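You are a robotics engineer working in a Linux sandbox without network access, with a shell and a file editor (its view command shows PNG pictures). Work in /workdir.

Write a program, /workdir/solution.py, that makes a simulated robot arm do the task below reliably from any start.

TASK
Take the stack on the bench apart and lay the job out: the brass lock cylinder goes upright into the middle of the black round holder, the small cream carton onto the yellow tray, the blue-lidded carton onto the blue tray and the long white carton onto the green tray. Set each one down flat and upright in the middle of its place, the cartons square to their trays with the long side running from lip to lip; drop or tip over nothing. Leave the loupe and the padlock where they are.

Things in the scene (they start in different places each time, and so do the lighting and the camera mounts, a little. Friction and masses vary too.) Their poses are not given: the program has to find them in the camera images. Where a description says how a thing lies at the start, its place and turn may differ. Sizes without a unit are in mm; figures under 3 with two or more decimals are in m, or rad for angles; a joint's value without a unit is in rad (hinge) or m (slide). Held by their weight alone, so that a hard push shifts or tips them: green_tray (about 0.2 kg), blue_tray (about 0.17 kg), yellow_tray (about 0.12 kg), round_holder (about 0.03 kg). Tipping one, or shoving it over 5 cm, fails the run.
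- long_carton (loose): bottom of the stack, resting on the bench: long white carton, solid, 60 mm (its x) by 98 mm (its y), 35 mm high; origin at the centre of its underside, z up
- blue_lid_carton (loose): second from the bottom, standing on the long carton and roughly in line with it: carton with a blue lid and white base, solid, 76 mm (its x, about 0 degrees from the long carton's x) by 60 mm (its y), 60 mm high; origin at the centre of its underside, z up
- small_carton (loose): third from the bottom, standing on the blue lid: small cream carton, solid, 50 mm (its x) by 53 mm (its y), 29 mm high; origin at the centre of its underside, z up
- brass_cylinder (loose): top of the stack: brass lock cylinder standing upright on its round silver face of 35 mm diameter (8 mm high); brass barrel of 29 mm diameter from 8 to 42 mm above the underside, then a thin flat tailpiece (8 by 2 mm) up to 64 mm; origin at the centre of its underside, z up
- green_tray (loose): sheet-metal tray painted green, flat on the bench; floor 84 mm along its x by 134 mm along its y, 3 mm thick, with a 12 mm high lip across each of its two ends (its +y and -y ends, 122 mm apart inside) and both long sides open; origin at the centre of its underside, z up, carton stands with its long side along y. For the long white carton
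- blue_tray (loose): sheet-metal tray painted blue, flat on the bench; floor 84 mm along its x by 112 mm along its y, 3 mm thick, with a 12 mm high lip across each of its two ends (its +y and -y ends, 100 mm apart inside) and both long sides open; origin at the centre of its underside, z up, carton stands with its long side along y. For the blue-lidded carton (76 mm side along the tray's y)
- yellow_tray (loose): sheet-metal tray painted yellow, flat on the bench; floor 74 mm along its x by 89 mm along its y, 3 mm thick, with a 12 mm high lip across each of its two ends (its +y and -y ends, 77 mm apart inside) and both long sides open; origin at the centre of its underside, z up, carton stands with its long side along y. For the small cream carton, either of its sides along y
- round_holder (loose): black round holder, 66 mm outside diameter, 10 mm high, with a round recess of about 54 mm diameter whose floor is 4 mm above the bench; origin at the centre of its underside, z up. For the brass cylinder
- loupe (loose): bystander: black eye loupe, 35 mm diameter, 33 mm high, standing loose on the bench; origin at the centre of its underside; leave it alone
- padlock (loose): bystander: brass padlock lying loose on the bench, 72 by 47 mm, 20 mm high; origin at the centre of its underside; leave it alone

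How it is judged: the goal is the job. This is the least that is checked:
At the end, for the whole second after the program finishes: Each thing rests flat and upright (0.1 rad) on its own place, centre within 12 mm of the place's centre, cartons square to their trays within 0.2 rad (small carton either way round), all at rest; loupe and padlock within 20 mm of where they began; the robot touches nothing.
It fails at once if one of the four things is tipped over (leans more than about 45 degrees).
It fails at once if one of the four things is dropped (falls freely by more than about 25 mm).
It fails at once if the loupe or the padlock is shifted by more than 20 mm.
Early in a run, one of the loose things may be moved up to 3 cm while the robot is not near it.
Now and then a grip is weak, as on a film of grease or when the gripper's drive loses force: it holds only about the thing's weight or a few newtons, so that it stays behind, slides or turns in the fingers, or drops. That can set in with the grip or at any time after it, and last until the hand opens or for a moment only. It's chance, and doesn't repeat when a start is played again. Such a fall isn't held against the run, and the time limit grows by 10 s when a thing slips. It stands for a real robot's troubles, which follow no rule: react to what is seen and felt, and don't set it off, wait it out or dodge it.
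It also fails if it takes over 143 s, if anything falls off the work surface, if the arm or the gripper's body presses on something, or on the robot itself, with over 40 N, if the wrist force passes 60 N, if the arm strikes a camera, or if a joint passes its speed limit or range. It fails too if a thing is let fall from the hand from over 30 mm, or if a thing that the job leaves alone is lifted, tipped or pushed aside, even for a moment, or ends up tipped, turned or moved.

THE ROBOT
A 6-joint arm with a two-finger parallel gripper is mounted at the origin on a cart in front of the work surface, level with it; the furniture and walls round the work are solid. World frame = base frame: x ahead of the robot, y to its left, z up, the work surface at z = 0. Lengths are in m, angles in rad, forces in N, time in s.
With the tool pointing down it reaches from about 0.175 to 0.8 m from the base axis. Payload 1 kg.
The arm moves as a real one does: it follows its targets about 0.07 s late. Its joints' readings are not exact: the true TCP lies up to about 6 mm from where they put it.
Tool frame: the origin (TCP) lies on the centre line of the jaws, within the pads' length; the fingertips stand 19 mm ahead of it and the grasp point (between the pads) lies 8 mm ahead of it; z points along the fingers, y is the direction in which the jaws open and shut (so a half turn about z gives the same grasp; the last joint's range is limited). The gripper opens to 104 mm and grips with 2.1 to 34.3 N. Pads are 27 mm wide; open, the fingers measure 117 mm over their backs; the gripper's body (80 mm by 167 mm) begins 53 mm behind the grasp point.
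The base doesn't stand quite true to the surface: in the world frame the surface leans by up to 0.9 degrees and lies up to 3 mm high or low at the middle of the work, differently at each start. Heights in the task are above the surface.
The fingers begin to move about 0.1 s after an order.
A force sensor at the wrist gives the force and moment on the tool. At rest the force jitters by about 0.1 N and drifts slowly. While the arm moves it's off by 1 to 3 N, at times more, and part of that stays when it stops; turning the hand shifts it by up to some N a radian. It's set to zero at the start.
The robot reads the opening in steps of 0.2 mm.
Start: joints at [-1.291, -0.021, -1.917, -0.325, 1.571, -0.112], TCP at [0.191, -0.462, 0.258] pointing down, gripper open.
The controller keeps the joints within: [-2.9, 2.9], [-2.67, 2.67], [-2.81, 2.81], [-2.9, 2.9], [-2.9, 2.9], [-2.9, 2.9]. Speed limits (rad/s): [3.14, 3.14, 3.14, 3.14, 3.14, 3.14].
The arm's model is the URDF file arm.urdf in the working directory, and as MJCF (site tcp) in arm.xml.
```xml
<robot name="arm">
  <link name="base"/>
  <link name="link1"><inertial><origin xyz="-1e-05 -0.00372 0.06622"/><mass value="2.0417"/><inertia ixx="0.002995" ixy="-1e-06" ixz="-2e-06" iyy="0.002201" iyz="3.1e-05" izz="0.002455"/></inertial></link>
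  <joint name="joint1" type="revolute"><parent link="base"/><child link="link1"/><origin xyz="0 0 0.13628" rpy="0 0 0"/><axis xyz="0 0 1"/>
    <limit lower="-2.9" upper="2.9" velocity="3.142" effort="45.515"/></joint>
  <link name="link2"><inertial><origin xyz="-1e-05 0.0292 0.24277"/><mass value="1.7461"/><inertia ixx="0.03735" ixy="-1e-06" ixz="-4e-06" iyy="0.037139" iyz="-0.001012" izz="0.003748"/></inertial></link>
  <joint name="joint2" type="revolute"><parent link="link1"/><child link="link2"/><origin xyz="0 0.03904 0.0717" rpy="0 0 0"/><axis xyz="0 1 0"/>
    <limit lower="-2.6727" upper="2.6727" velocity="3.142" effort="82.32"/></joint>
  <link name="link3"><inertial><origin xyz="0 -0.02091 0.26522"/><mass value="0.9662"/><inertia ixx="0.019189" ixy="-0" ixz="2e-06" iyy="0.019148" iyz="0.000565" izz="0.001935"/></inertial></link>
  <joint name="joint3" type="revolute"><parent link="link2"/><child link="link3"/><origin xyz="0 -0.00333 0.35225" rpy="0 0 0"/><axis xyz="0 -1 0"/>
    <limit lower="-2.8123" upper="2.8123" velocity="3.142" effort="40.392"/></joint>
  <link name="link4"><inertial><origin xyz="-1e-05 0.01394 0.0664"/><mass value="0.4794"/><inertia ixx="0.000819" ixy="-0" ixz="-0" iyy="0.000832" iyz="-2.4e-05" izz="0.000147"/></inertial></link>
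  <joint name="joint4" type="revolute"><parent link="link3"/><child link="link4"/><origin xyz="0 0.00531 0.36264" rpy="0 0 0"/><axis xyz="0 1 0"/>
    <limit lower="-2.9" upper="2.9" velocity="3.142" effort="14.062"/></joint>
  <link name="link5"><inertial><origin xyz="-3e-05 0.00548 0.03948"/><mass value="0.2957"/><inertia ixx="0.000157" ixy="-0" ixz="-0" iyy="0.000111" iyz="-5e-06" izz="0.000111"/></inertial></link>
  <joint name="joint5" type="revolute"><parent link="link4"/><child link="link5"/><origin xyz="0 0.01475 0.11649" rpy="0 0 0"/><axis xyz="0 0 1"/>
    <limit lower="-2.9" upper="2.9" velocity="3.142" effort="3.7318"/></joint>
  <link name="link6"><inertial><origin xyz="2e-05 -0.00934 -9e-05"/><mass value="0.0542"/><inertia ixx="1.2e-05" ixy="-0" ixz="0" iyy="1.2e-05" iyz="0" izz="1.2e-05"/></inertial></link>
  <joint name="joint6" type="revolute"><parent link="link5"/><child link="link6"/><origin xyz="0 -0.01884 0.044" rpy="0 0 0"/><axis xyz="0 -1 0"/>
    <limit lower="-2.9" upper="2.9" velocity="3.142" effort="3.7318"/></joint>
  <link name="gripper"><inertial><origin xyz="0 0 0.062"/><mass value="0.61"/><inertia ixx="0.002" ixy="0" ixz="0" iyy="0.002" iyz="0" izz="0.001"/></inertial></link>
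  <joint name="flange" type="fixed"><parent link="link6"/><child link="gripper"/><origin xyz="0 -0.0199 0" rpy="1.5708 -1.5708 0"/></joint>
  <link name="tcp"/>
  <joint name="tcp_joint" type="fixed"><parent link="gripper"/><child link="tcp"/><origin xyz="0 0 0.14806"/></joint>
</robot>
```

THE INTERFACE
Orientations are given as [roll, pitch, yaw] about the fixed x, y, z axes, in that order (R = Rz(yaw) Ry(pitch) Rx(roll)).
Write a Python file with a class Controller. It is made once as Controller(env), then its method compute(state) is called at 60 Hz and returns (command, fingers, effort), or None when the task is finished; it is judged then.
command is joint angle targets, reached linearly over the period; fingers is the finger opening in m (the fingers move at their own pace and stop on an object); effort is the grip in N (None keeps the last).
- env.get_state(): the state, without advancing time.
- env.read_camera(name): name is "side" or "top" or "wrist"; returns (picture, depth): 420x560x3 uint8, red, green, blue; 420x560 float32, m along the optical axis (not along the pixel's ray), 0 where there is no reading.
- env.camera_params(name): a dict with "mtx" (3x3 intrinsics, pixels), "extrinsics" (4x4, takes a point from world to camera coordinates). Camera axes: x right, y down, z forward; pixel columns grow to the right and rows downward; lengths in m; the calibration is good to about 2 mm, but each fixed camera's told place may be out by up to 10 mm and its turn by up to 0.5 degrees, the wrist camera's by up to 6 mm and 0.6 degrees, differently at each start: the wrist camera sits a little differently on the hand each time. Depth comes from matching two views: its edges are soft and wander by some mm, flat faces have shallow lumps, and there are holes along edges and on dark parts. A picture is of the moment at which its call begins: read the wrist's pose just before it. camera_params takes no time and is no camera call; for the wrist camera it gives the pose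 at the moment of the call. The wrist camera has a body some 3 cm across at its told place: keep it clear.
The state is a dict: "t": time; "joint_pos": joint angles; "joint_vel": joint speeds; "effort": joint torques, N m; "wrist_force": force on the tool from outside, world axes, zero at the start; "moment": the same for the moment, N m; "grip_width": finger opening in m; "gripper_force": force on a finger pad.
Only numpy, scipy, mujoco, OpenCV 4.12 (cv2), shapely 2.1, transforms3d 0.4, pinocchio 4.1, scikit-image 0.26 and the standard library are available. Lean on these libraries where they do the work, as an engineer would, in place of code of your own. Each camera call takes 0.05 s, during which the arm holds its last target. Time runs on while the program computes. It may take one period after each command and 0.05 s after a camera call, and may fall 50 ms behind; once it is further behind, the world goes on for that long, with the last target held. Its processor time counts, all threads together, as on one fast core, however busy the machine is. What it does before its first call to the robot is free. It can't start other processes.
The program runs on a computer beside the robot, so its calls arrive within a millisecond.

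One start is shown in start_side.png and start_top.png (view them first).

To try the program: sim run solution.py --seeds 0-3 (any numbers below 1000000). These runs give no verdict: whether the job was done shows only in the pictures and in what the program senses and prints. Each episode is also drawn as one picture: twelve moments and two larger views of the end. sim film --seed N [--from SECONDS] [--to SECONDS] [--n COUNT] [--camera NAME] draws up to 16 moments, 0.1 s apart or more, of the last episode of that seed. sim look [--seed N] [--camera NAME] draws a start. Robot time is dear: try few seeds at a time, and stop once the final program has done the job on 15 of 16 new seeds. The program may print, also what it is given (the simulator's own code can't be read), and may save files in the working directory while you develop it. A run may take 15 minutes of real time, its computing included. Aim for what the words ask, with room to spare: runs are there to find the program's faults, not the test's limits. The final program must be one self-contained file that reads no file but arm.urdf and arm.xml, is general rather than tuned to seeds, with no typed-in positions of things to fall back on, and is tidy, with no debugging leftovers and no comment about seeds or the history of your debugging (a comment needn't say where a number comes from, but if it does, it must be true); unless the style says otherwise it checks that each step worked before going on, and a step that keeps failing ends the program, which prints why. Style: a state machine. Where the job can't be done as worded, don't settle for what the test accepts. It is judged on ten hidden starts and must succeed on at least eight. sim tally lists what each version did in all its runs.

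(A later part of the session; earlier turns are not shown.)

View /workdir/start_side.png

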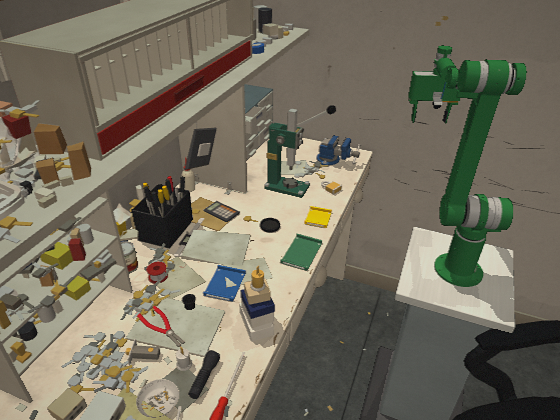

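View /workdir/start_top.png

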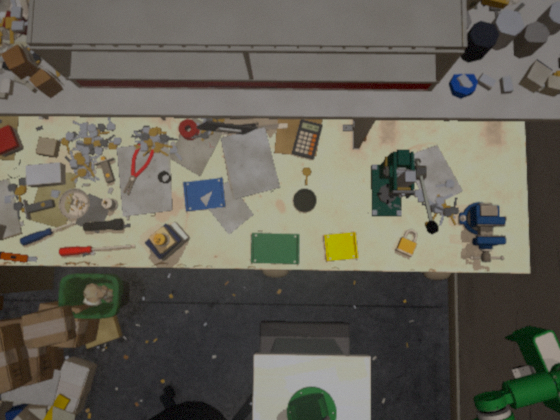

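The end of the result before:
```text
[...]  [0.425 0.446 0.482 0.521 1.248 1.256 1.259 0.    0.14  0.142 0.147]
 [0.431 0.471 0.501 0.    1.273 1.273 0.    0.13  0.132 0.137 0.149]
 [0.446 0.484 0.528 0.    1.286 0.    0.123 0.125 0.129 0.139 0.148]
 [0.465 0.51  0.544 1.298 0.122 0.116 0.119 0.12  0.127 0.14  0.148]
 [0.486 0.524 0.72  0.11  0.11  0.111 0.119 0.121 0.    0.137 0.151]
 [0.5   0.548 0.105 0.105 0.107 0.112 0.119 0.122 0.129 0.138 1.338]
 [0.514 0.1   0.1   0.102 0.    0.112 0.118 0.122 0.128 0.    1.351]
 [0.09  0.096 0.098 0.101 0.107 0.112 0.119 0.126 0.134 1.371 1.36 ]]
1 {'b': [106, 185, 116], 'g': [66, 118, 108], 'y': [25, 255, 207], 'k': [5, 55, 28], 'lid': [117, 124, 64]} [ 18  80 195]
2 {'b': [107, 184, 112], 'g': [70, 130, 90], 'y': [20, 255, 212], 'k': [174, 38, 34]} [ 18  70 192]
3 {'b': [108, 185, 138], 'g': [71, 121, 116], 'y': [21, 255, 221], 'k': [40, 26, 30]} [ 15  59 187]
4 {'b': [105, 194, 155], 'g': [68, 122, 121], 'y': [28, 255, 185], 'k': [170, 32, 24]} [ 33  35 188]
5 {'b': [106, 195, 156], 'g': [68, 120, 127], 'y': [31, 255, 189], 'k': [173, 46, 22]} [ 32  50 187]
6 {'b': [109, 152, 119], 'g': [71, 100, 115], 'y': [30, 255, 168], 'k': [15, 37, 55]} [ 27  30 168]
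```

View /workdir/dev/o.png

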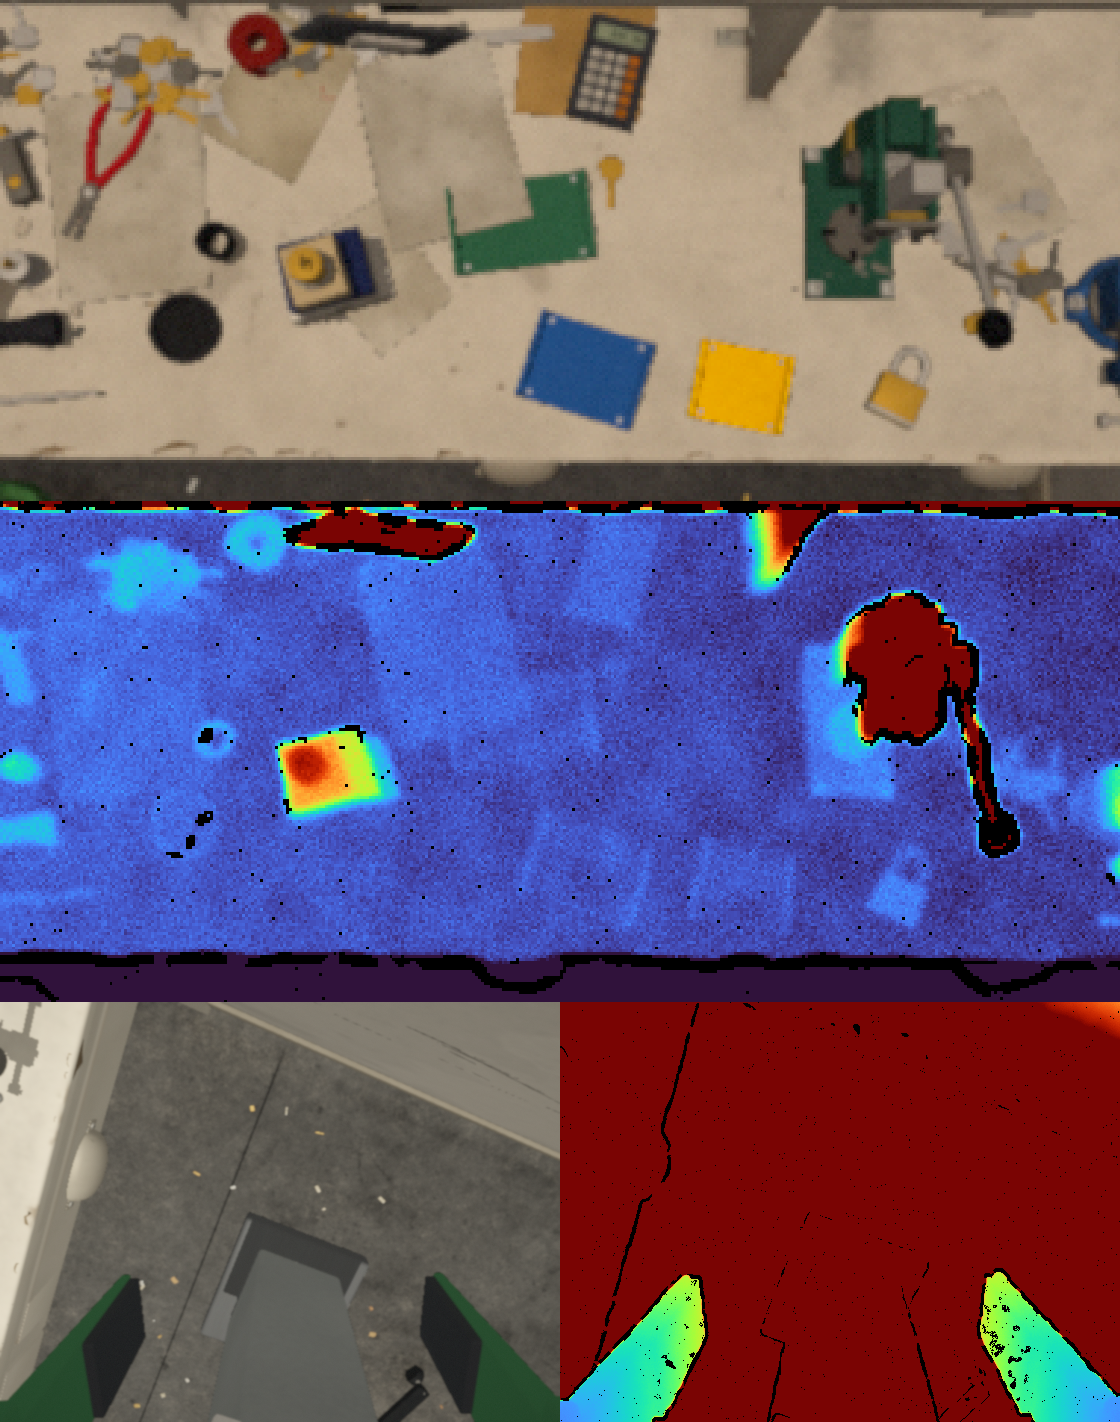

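```bash
cd /workdir; cat > dev/collect.py <<'E'
import numpy as np, pickle, time, cv2, mujoco
from scipy import ndimage
from scipy.spatial.transform import Rotation as Rot
def down(yaw):
    c,s=np.cos(yaw),np.sin(yaw); return np.array([[c,s,0],[s,-c,0],[0,0,-1.]])
class Controller:
    def __init__(s, env):
        s.env=env; s.m=mujoco.MjModel.from_xml_path('arm.xml'); s.d=mujoco.MjData(s.m); s.g=s.run(); s.log=[]; s.w=.104
    def fk(s,q):
        s.d.qpos[:]=q; mujoco.mj_kinematics(s.m,s.d); return s.d.site_xpos[0].copy(), s.d.site_xmat[0].reshape(3,3).copy()
    def ik(s,p,R,q):
        J=np.zeros((6,6));q=q.copy()
        for _ in range(20):
            a,b=s.fk(q); e=np.r_[p-a,Rot.from_matrix(R@b.T).as_rotvec()]
            if abs(e).max()<1e-5:break
            mujoco.mj_comPos(s.m,s.d);mujoco.mj_jacSite(s.m,s.d,J[:3],J[3:],0); dq=np.linalg.solve(J,e); q+=dq*min(1,.3/abs(dq).max())
        return q
    def compute(s,st):
        s.st=st
        try: next(s.g)
        except StopIteration: return None
        s.tr.append((st,s.q.copy()))
        return s.q,s.w,20
    def move(s,p,yaw):
        p=np.array(p);T=max(.5,np.linalg.norm(p-s.p)/.25,abs(yaw-s.yaw)/1.0);n=int(T*60)
        for i in range(1,n+1):
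            u=i/n;u=u**3*(10-15*u+6*u*u)
            s.q=s.ik(s.p+(p-s.p)*u,down(s.yaw+(yaw-s.yaw)*u),s.q); yield
        s.p,s.yaw=p,yaw
    def snap(s,n,tag):
        st=s.env.get_state();p=s.env.camera_params(n);im,dp=s.env.read_camera(n);s.log.append((tag,n,st,p,im,dp));return p,im,dp
    def run(s):
        s.tr=[]
        s.q=s.st['joint_pos'].copy();s.p,R=s.fk(s.q);s.yaw=np.arctan2(R[1,0],R[0,0])
        s.snap('side','s');s.snap('wrist','w0');p,im,dp=s.snap('top','t')
        K=p['mtx'];C=np.linalg.inv(p['extrinsics']);v,u=np.mgrid[:420,:560]
        ray=np.stack([(u-K[0,2])/K[0,0],(v-K[1,2])/K[1,1],np.ones_like(dp)],-1)@C[:3,:3].T
        P=ray*dp[...,None]+C[:3,3];G=ray*(-C[2,3]/ray[...,2:])+C[:3,3]
        roi=(G[...,0]>.38)&(G[...,0]<.68)&(G[...,1]>-.16)&(G[...,1]<.5)
        h,sa,va=cv2.split(cv2.cvtColor(im,cv2.COLOR_RGB2HSV))
        def big(m,X):
            l,n=ndimage.label(m&roi);k=np.argmax(np.bincount(l.ravel())[1:])+1;return np.median(X[l==k],0)
        T={'green':big((h>55)&(h<85)&(sa>80),G),'blue':big((h>98)&(h<115)&(sa>130)&(P[...,2]<.03),G),'yellow':big((h>15)&(h<40)&(sa>235),G),'holder':big(va<65,G),'stack':big((P[...,2]>.13)&(P[...,2]<.2)&(dp>0),P)}
        print(T)
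        yield from s.move([.22,-.27,.28],-.8)
        for w in (.07,.035,0.,.104):
            s.w=w
            for _ in range(60): yield
            s.snap('wrist','f%d'%(w*1000))
        yield from s.move([.33,.05,.28],0)
        for k in sorted(T,key=lambda k:T[k][1]):
            x,y=T[k][:2]
            yield from s.move([x,y,.25],1.57)
            for _ in range(20): yield
            s.snap('wrist',k+'_hi')
            if k=='stack':
                for yaw in (0,-1.57):
                    yield from s.move([min(x,.55),max(y,0),.25],yaw)
                    for _ in range(20): yield
                    s.snap('wrist',k+'_%d'%yaw)
            elif np.linalg.norm(T[k][:2]-T['stack'][:2])>.16:
                yield from s.move([x,y,.12],1.57)
                for _ in range(20): yield
                s.snap('wrist',k+'_lo')
                yield from s.move([x,y,.25],1.57)
        s.snap('top','t2')
        pickle.dump((s.log,s.tr),open('/workdir/dev/c_%d.pkl'%(time.time()*1000),'wb'))
E
sim run dev/collect.py --seeds 0-1
cat > dev/show.py <<'E'
import cv2,numpy as np,pickle,glob,sys
for fi,f in enumerate(sorted(glob.glob('dev/c_*'))):
  log,tr=pickle.load(open(f,'rb'));o=[]
  for tag,n,st,p,im,dp in log:
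    if n!='wrist' or tag in('w0','f104','f70') or (tag.endswith('hi') and tag[:-2]+'lo' in [l[0] for l in log]):continue
    K=p['mtx'];C=np.linalg.inv(p['extrinsics']);v,u=np.mgrid[:420,:560]
    P=np.stack([(u-K[0,2])/K[0,0]*dp,(v-K[1,2])/K[1,1]*dp,dp],-1)@C[:3,:3].T+C[:3,3]
    z=cv2.applyColorMap(np.clip((P[...,2]+.012)/(.2 if 'stack' in tag else .04)*255,0,255).astype(np.uint8),cv2.COLORMAP_TURBO);z[dp==0]=0
    i=np.hstack([im[...,::-1],z]).copy();cv2.putText(i,tag,(5,20),0,.7,(0,0,255),2);o.append(i)
  if len(o)%2:o.append(o[0]*0)
  cv2.imwrite(f'dev/o{fi}.png',np.vstack([np.hstack(o[i:i+2]) for i in range(0,len(o),2)]))
E
python3 dev/show.py
```

View /workdir/dev/o0.png

```text
seed 0: ran (24.48 s)
  peaks (forces smoothed over 0.04 s; joint_speed as a share of its limit): {'wrist_N': 2.29, 'joint_speed': 0.71}
  printed:
    {'green': array([0.59885097, 0.08611269, 0.        ]), 'blue': array([0.47017916, 0.04463886, 0.        ]), 'yellow': array([ 0.45354913, -0.10158769,  0.        ]), 'holder': array([0.50934421, 0.42266132, 0.        ]), 'stack': array([0.54593507, 0.27729773, 0.14706449])}
seed 1: ran (22.92 s)
  peaks (forces smoothed over 0.04 s; joint_speed as a share of its limit): {'wrist_N': 2.48, 'joint_speed': 0.7}
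  printed:
    {'green': array([0.5108671 , 0.08285161, 0.        ]), 'blue': array([0.51726664, 0.40751898, 0.        ]), 'yellow': array([ 0.42545192, -0.06989046,  0.        ]), 'holder': array([0.60940489, 0.30776381, 0.        ]), 'stack': array([0.49008395, 0.21366068, 0.15524664])}
seed 0 drawn, picture: /workdir/pics/film_3_0.png
seed 1 drawn, picture: /workdir/pics/film_3_1.png
2 run
```

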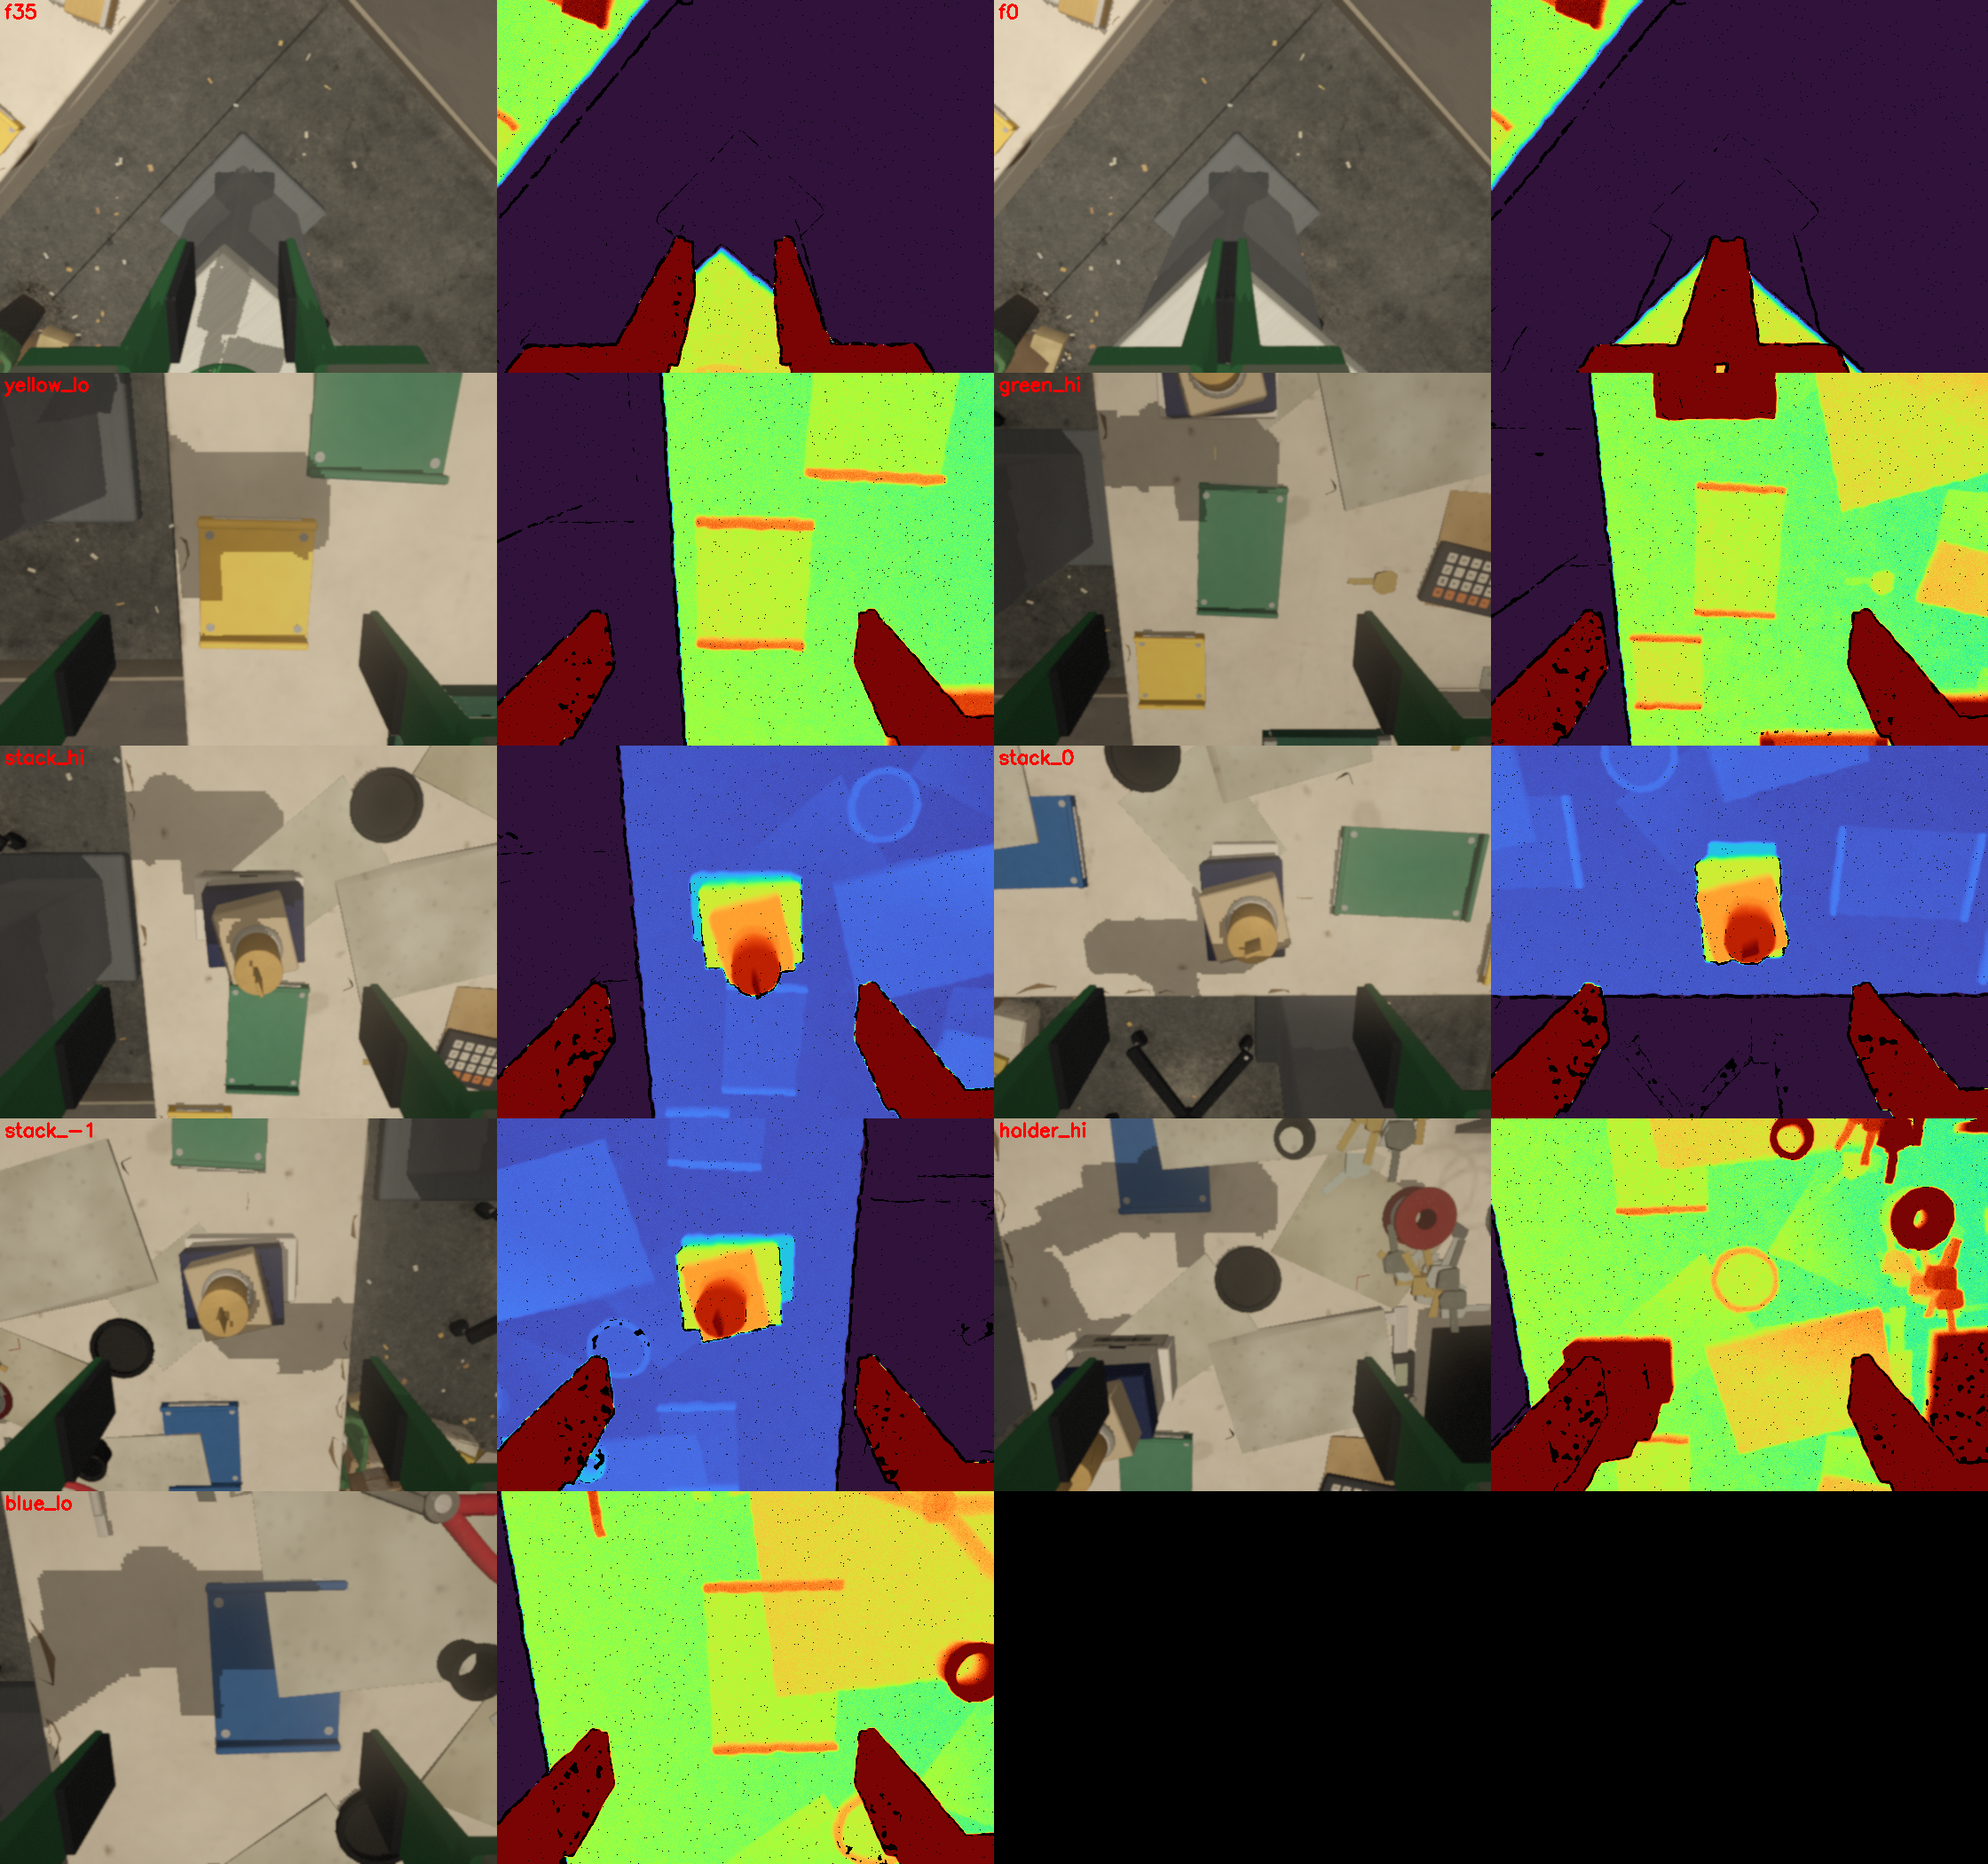

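```bash
cd /workdir; cat > dev/c.py <<'E'
import cv2,numpy as np,pickle,glob,mujoco
from scipy import ndimage
np.set_printoptions(precision=1,suppress=True,linewidth=170)
m=mujoco.MjModel.from_xml_path('arm.xml');D=mujoco.MjData(m)
def fk(q):
    D.qpos[:]=q;mujoco.mj_kinematics(m,D);T=np.eye(4);T[:3,:3]=D.site_xmat[0].reshape(3,3);T[:3,3]=D.site_xpos[0];return T
out=[]
for f in sorted(glob.glob('dev/c_*')):
  log,tr=pickle.load(open(f,'rb'));print(f)
  for tag,n,st,p,im,dp in log:
    K=p['mtx'];C=np.linalg.inv(p['extrinsics']);v,u=np.mgrid[:420,:560]
    P=np.stack([(u-K[0,2])/K[0,0]*dp,(v-K[1,2])/K[1,1]*dp,dp],-1)@C[:3,:3].T+C[:3,3]
    T=fk(st['joint_pos']);L=(P-T[:3,3])@T[:3,:3]*1000
    if tag[0]=='f':
        ok=(dp>0)&(dp<.18);ok=ndimage.binary_erosion(ndimage.binary_closing(ok),iterations=2)&ok;q=L[ok]
        print(tag,st['grip_width'],'cam',(np.linalg.inv(T)@C)[:3,3]*1000,K[:2].ravel(),'tipz',np.percentile(q[:,2],99.8).round(1))
        for z in (-30,-15,0,12):
            r=q[abs(q[:,2]-z)<2];y=np.percentile(r[:,1],[1,99]);print('    ',z,y,y.mean().round(1),np.percentile(r[:,0],[2,50,90]))
        if tag in('f0','f70'):
            o=np.zeros((500,900,3),np.uint8)
            for a,off in((0,120),(1,560)):
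                i=(q[:,2]*5+350).astype(int).clip(0,499);j=(q[:,a]*5+off).astype(int).clip(0,899);o[i,j]=im[ok]*2+60;cv2.drawMarker(o,(off,350),(0,0,255))
            out.append(o)
        continue
    q=P[(dp>0)&(abs(P[...,2])<.03)&(P[...,0]>.4)&(P[...,0]<.68)&(P[...,1]>-.2)&(P[...,1]<.5)][::5]
    if len(q)<500:continue
    A=np.c_[q[:,:2]-[.52,.15],np.ones(len(q))];k=np.ones(len(q),bool)
    for t in(.01,.005,.003,.002,.0015,.0015,.001,.001):
        c=np.linalg.lstsq(A[k],q[k,2],rcond=None)[0];k=abs(A@c-q[:,2])<t*(1 if n=='wrist' else 3)
    print(tag,'plane',c*1000,k.mean().round(2))
    if 'stack' in tag or n=='top':
        h=P[...,2]-((P[...,:2]-[.52,.15])@c[:2]+c[2]);r=(dp>0)&(abs(P[...,0]-.52)<.09)&(abs(P[...,1]-.25)<.1)
        for H in(.095,.124,.166):
            mk=r&(abs(h-H)<.005);l,_=ndimage.label(mk);mk=l==np.argmax(np.bincount(l.ravel())[1:])+1
            R=cv2.minAreaRect((P[mk][:,:2]*1000).astype(np.float32));print('     ',H,(np.median(h[mk])*1000).round(1),np.r_[R[0],R[1],R[2]])
  F=np.array([s['wrist_force'] for s,q in tr]);E=np.array([fk(s['joint_pos'])[:3,3]-fk(q)[:3,3] for s,q in tr])*1000
  if len(out)==2:
    for i in range(0,len(tr),18):print('%.2f'%tr[i][0]['t'],fk(tr[i][1])[:3,3]*1000,E[i],F[i],round(tr[i][0]['grip_width'],4),round(tr[i][0]['gripper_force'],1))
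cv2.imwrite('dev/o.png',np.vstack([np.hstack(out[:2]),np.hstack(out[2:])]))
E
python3 dev/c.py
```

View /workdir/dev/o.png

```text
dev/c_1799214464200.pkl
s plane [4.  2.5 1.8] 0.58
t plane [-10.4   9.3  -1.9] 0.53
      0.095 94.6 [467.  193.4  15.5  27.2  40.6]
      0.124 123.6 [485.9 231.4  43.4  12.3  17.7]
      0.166 163.8 [489.3 213.2  22.1  17.2   0.4]
f70 0.06991499999999999 cam [  79.8    3.6 -128.9] [438.8   0.  285.3   0.  438.8 205.5] tipz 12.2
     -30 [-45.8  39.5] -3.1 [-11.5   4.3  10.9]
     -15 [-44.5  38.3] -3.1 [-11.4   6.9  10.8]
     0 [-43.9  37.4] -3.2 [-10.4   8.1  10.7]
     12 [-43.1  36.3] -3.4 [-10.7   9.7  10.8]
f35 0.035075999999999996 cam [  79.8    3.6 -128.8] [438.8   0.  285.3   0.  438.8 205.5] tipz 12.0
     -30 [-28.7  21.9] -3.4 [-10.4   8.6  10.9]
     -15 [-27.6  21.2] -3.2 [-9.8 10.1 10.9]
     0 [-26.6  19.7] -3.4 [-10.1   9.7  10.9]
     12 [-25.6  19.3] -3.1 [-7.1 10.3 10.9]
f0 0.000474 cam [  79.8    3.6 -128.8] [438.8   0.  285.3   0.  438.8 205.5] tipz 12.3
     -30 [-11.5   5. ] -3.3 [-8.1 10.5 11.1]
     -15 [-11.1   4.2] -3.5 [ 9.3 10.3 10.9]
     0 [-9.6  3.1] -3.3 [ 9.5 10.3 10.9]
     12 [-8.9  2. ] -3.4 [ 9.7 10.4 10.9]
f104 0.103806 cam [  79.8    3.6 -128.9] [438.8   0.  285.3   0.  438.8 205.5] tipz 12.8
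     -30 [-62.1  56.1] -3.0 [-12.1   3.5  10.9]
     -15 [-61.5  55. ] -3.2 [-11.6   5.5  10.9]
     0 [-60.   53.6] -3.2 [-12.2   5.1  10.6]
     12 [-60.1  52.9] -3.6 [-11.7   5.7  10.5]
yellow_hi plane [-10.2  -4.1   5.4] 0.58
yellow_lo plane [-10.1  -4.5   4.9] 0.58
green_hi plane [-9.1 -3.   6.1] 0.52
stack_hi plane [-3.6 -1.   6.9] 0.45
      0.095 94.3 [494.7 206.5  74.7  60.6   3.3]
      0.124 122.7 [494.9 205.1  49.1  52.9  14. ]
      0.166 163.6 [496.7 201.7  26.8  28.3   3.5]
stack_0 plane [-6.8  3.6  6.3] 0.51
      0.095 94.3 [521.1 214.7  23.9  59.6   1.5]
      0.124 123.0 [495.9 211.2  50.   52.5  13.1]
      0.166 163.8 [497.9 207.1  27.4  27.2  87.9]
stack_-1 plane [22.6  1.8  8.6] 0.36
      0.095 93.3 [501.5 210.7  74.   60.5   2.7]
      0.124 121.6 [502.6 209.8  48.8  53.1  15.4]
      0.166 162.3 [503.6 206.2  27.7  26.7  82.8]
holder_hi plane [-0.7  1.   7.1] 0.38
blue_hi plane [18.9  8.   7.2] 0.36
blue_lo plane [22.2 10.4  6.3] 0.42
t2 plane [-13.8   9.6  -1.8] 0.52
      0.095 94.2 [465.  213.9  16.   52.2   2. ]
      0.124 123.1 [480.2 210.8  24.2  50.1  33.6]
      0.166 164.5 [492.5 212.1  19.6  14.8  20.7]
0.00 [ 189.1 -460.6  254.1] [-0. -0. -0.] [0. 0. 0.] 0.1038 0.0
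0.45 [ 199.6 -395.8  262.9] [ -6.6 -31.   -5.9] [-1.4 -1.   0. ] 0.1038 0.0
0.75 [ 218.3 -280.4  278.6] [ -2.3 -20.9  -3.4] [ 0.9  1.9 -2.8] 0.1038 0.0
1.05 [ 220. -270.  280.] [ 0.5  0.6 -0.5] [-0.1  0.2  0.5] 0.1005 0.0
1.35 [ 220. -270.  280.] [-0.5 -0.1 -0.5] [0.2 0.2 0.5] 0.0702 0.0
1.65 [ 220. -270.  280.] [-0.9 -0.5 -0.3] [0.2 0.6 0.3] 0.0699 0.0
2.00 [ 220. -270.  280.] [-1.1 -0.7 -0.2] [0.3 0.2 0.3] 0.0699 0.0
2.30 [ 220. -270.  280.] [-1.1 -0.7 -0.2] [0.4 0.3 0.2] 0.036 0.0
2.60 [ 220. -270.  280.] [-1.1 -0.7 -0.2] [0.2 0.2 0.2] 0.0351 0.0
2.90 [ 220. -270.  280.] [-1.1 -0.7 -0.2] [0.2 0.2 0.2] 0.0351 0.0
3.25 [ 220. -270.  280.] [-1.1 -0.7 -0.2] [0.3 0.3 0.2] 0.009 0.0
3.55 [ 220. -270.  280.] [-1.1 -0.7 -0.2] [0.3 0.4 0.3] 0.0005 0.0
3.85 [ 220. -270.  280.] [-1.1 -0.7 -0.2] [0.3 0.4 0.2] 0.0005 0.0
4.20 [ 220. -270.  280.] [-1.1 -0.7 -0.2] [0.2 0.2 0.2] 0.0038 0.0
4.50 [ 220. -270.  280.] [-1.1 -0.7 -0.2] [0.3 0.4 0.4] 0.0837 0.0
4.80 [ 220. -270.  280.] [-1.1 -0.7 -0.2] [0.3 0.4 0.2] 0.1038 0.0
5.15 [ 220.1 -269.8  280. ] [-1.1 -0.9 -0.2] [0.2 0.3 0.3] 0.1038 0.0
5.45 [ 232.5 -233.7  280. ] [ -6.5 -18.4   0.8] [ 0.8 -0.4 -0.5] 0.1038 0.0
5.75 [ 271.2 -121.1  280. ] [-11.7 -36.    1.1] [ 0.3  4.2 -1.1] 0.1038 0.0
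6.05 [312.6  -0.6 280. ] [ -9.8 -26.8  -0.5] [ 1.4 -1.5  2.3] 0.1038 0.0
6.35 [329.6  48.8 280. ] [-3.  -3.9 -0.7] [-0.3  1.2 -0.5] 0.1038 0.0
6.65 [331.6  48.  279.5] [-1.5  2.3  0.2] [0.3 0.3 0.2] 0.1038 0.0
6.95 [348.1  27.3 274.3] [-6.4  8.5  2. ] [-2.3  1.5  0.8] 0.1038 0.0
7.25 [379.6 -12.3 264.4] [-9.3 12.2  2.9] [ 0.2  0.4 -0.5] 0.1038 0.0
7.55 [410.1 -50.7 254.8] [-7.5  8.1  2.2] [-1.2 -0.4  0.4] 0.1038 0.0
7.85 [424.5 -68.7 250.3] [-2.7  0.9  0.5] [-1.4  2.  -0.1] 0.1038 0.0
8.15 [425.5 -69.9 250. ] [-0.2 -0.7  0. ] [-0.2  0.8  0.5] 0.1038 0.0
8.50 [425.5 -69.9 243.1] [ 0.3 -0.3  7. ] [-0.7  1.2  0.1] 0.1038 0.0
8.80 [425.5 -69.9 130.4] [ 1.9  1.1 29.4] [ 0.7  0.2 -1.1] 0.1038 0.0
9.10 [425.5 -69.9 120. ] [1.  0.3 0.9] [-0.4  0.8  0.1] 0.1038 0.0
9.45 [425.5 -69.9 139.6] [ -1.5   0.5 -17.8] [-1.1  2.  -1.6] 0.1038 0.0
9.75 [425.4 -69.9 247.7] [  0.9   0.5 -18.5] [-0.4  1.1  3.2] 0.1038 0.0
10.05 [443.4 -37.8 250. ] [-12.4 -21.7  -1.2] [1.  0.3 1.7] 0.1038 0.0
10.35 [503.1  68.9 250. ] [-14.  -23.4  -0.9] [1.7 0.3 1.1] 0.1038 0.0
10.65 [510.9  82.9 250. ] [-0.7  0.7 -0.6] [-0.3  1.  -0. ] 0.1038 0.0
11.00 [509.8  89.8 250. ] [ 0.9 -6.7 -0.1] [-0.4  0.7  0.2] 0.1038 0.0
11.30 [491.7 203.2 250. ] [  5.7 -30.1   0.3] [-1.7  3.4  1.2] 0.1038 0.0
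11.60 [490.1 213.7 250. ] [0. 0. 0.] [-0.4  1.   0.2] 0.1038 0.0
11.95 [490.1 213.7 250. ] [-0.  0.  0.] [-0.3  0.8  0.3] 0.1038 0.0
12.25 [490.1 213.7 250. ] [ 0.  -0.   0.1] [-0.7  1.8  0.4] 0.1038 0.0
12.55 [490.1 213.7 250. ] [ 0.  -0.   0.1] [0.9 1.3 2. ] 0.1038 0.0
12.85 [490.1 213.7 250. ] [ 0.  -0.   0.1] [0.4 1.  0.2] 0.1038 0.0
13.15 [490.1 213.7 250. ] [ 0.  -0.   0.1] [0.1 1.6 1. ] 0.1038 0.0
13.45 [490.1 213.7 250. ] [ 0.  -0.1 -0. ] [0.4 0.4 0.3] 0.1038 0.0
13.80 [490.1 213.7 250. ] [ 0.  -0.1 -0. ] [0.5 0.7 0.3] 0.1038 0.0
14.10 [490.1 213.7 250. ] [ 0.1 -0.2 -0. ] [0.3 0.8 0.6] 0.1038 0.0
14.40 [490.1 213.7 250. ] [ 0.2 -0.5 -0. ] [0.4 0.8 1.2] 0.1038 0.0
14.70 [490.1 213.7 250. ] [ 0.2 -0.5 -0. ] [ 1.1 -0.  -0.1] 0.1038 0.0
15.00 [490.1 213.7 250. ] [ 0.2 -0.5 -0. ] [ 0.7 -0.9  1.4] 0.1038 0.0
15.30 [490.1 213.7 250. ] [ 0.1 -0.4 -0. ] [-0.4  0.3 -0.3] 0.1038 0.0
15.60 [490.1 213.7 250. ] [ 0.  -0.1 -0. ] [-0.1 -0.2  0. ] 0.1038 0.0
15.95 [490.6 214.1 250. ] [-0.3 -0.4  0.1] [-0.1 -0.3  0.2] 0.1038 0.0
16.25 [495.  217.5 250. ] [-1.4 -2.   0. ] [-0.4  0.4 -0.5] 0.1038 0.0
16.55 [505.3 225.6 250. ] [-3.  -3.3  0. ] [-0.4 -0.4 -0.7] 0.1038 0.0
16.85 [521.4 238.3 250. ] [-4.5 -4.5  0. ] [ 1.1 -0.2 -1.2] 0.1038 0.0
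17.15 [541.4 254.2 250. ] [-5.3 -5.2  0. ] [ 1.4  2.  -0.6] 0.1038 0.0
17.45 [562.7 270.9 250. ] [-5.3 -5.2  0. ] [0.2 0.8 1.7] 0.1038 0.0
17.75 [582.1 286.3 250. ] [-4.7 -4.1  0. ] [-1.1  1.8  1.2] 0.1038 0.0
18.05 [597.1 298.  250. ] [-3.3 -3.  -0. ] [0.6 2.1 0.3] 0.1038 0.0
18.35 [606.  305.1 250. ] [-1.7 -1.7 -0. ] [0.  1.5 0.6] 0.1038 0.0
18.65 [609.2 307.6 250. ] [-0.3 -0.5 -0. ] [-0.4  1.1 -0. ] 0.1038 0.0
18.95 [609.4 307.8 250. ] [ 0. -0.  0.] [-0.2  0.9  0. ] 0.1038 0.0
19.30 [606.7 310.7 250. ] [ 2.7 -2.9  0. ] [-0.3  0.7 -0. ] 0.1038 0.0
19.60 [530.1 393.6 250. ] [ 24.6 -25.9  -0.8] [-1.3 -0.3  1.6] 0.1038 0.0
19.90 [517.3 407.5 250. ] [-0.6  1.5 -0.4] [-0.6  1.2 -0. ] 0.1038 0.0
20.25 [517.3 407.5 239.6] [0.4 0.  9.9] [-0.2  1.4  0.6] 0.1038 0.0
20.55 [517.3 407.5 126.9] [ 0.  -0.2 26.5] [-1.   0.6 -0.3] 0.1038 0.0
20.85 [517.3 407.5 120. ] [-0.2 -0.4  0.8] [-0.7  0.9  0.4] 0.1038 0.0
21.20 [517.3 407.5 145.2] [ -1.1  -1.  -22.6] [-1.2  1.6 -3. ] 0.1038 0.0
21.50 [517.3 407.5 249. ] [  1.6   0.7 -13.7] [-1.4  0.7  0.2] 0.1038 0.0
dev/c_1799214465923.pkl
s plane [  3.8  14.5 -10.3] 0.6
t plane [ 6.5 11.5  8.3] 0.54
      0.095 92.6 [572.  252.7  26.1  14.8  24. ]
      0.124 122.7 [546.6 277.7  42.4  41.8  18.3]
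      0.166 163.9 [548.6 279.4  20.4  19.7   1.5]
f70 0.06991499999999999 cam [  79.8    3.6 -128.9] [438.8   0.  285.3   0.  438.8 205.5] tipz 11.9
     -30 [-39.8  45.4] 2.8 [-12.3   4.8  10. ]
     -15 [-38.9  44. ] 2.5 [-12.6   7.7  10. ]
     0 [-37.8  43.2] 2.7 [-12.2   5.3   9.7]
     12 [-38.   42.8] 2.4 [-6.9  9.3  9.9]
f35 0.035075999999999996 cam [  79.8    3.6 -128.9] [438.8   0.  285.3   0.  438.8 205.5] tipz 11.8
     -30 [-22.4  28.2] 2.9 [-11.    8.   10.1]
     -15 [-21.6  27. ] 2.7 [-9.6  8.9 10. ]
     0 [-20.9  25.6] 2.4 [-8.4  8.9  9.8]
     12 [-20.4  25.5] 2.5 [8.3 9.1 9.9]
f0 0.000474 cam [  79.8    3.6 -128.9] [438.8   0.  285.3   0.  438.8 205.5] tipz 12.0
     -30 [-5.4 10.8] 2.7 [-9.7  9.6 10.2]
     -15 [-4.7  9.9] 2.6 [ 8.3  9.4 10.1]
     0 [-4.   8.9] 2.4 [ 8.2  9.6 10.2]
     12 [-3.3  7.7] 2.2 [8.5 9.2 9.9]
f104 0.103806 cam [  79.8    3.6 -128.9] [438.8   0.  285.3   0.  438.8 205.5] tipz 12.2
     -30 [-56.4  62.1] 2.9 [-12.3   2.7   9.9]
     -15 [-55.7  61. ] 2.7 [-13.6   6.3   9.9]
     0 [-54.9  59.9] 2.5 [-13.    4.5   9.6]
     12 [-53.9  59.2] 2.6 [-13.    3.2   9.8]
yellow_hi plane [-4.   4.2  8.2] 0.61
yellow_lo plane [-3.6  4.3  8. ] 0.68
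blue_hi plane [-2.6  6.9  9.2] 0.48
blue_lo plane [-1.3  7.5  9.2] 0.52
green_hi plane [-0.5  8.1 10.4] 0.5
green_lo plane [31.4 24.2 11.2] 0.36
stack_hi plane [-0.9  5.6 10.7] 0.52
      0.095 94.5 [548.8 274.8  59.1  76.5  15.3]
      0.124 123.1 [543.  279.5  52.9  50.6  18.1]
      0.166 164.1 [543.8 281.6  28.   27.4  85.1]
stack_0 plane [24.4 19.6 10. ] 0.26
      0.095 92.6 [542.9 277.3  61.4  73.6  14.9]
      0.124 121.5 [538.1 282.4  53.   47.2  18. ]
      0.166 162.5 [538.8 282.6  27.6  27.1  11.7]
stack_-1 plane [41.4 14.9 10.6] 0.33
      0.095 92.2 [553.4 257.6  61.5  27.5  24.2]
      0.124 121.3 [540.4 286.8  52.   48.6  17.2]
      0.166 162.2 [539.9 287.   26.7  26.    5.9]
holder_hi plane [26.  13.7 11.5] 0.35
t2 plane [ 1.6 13.3  8.6] 0.52
      0.095 93.0 [559.9 248.7  50.9  17.3  14.2]
      0.124 122.4 [547.8 278.   45.4  43.2  17.1]
      0.166 164.7 [548.6 281.5  20.2  16.9  68.4]
```

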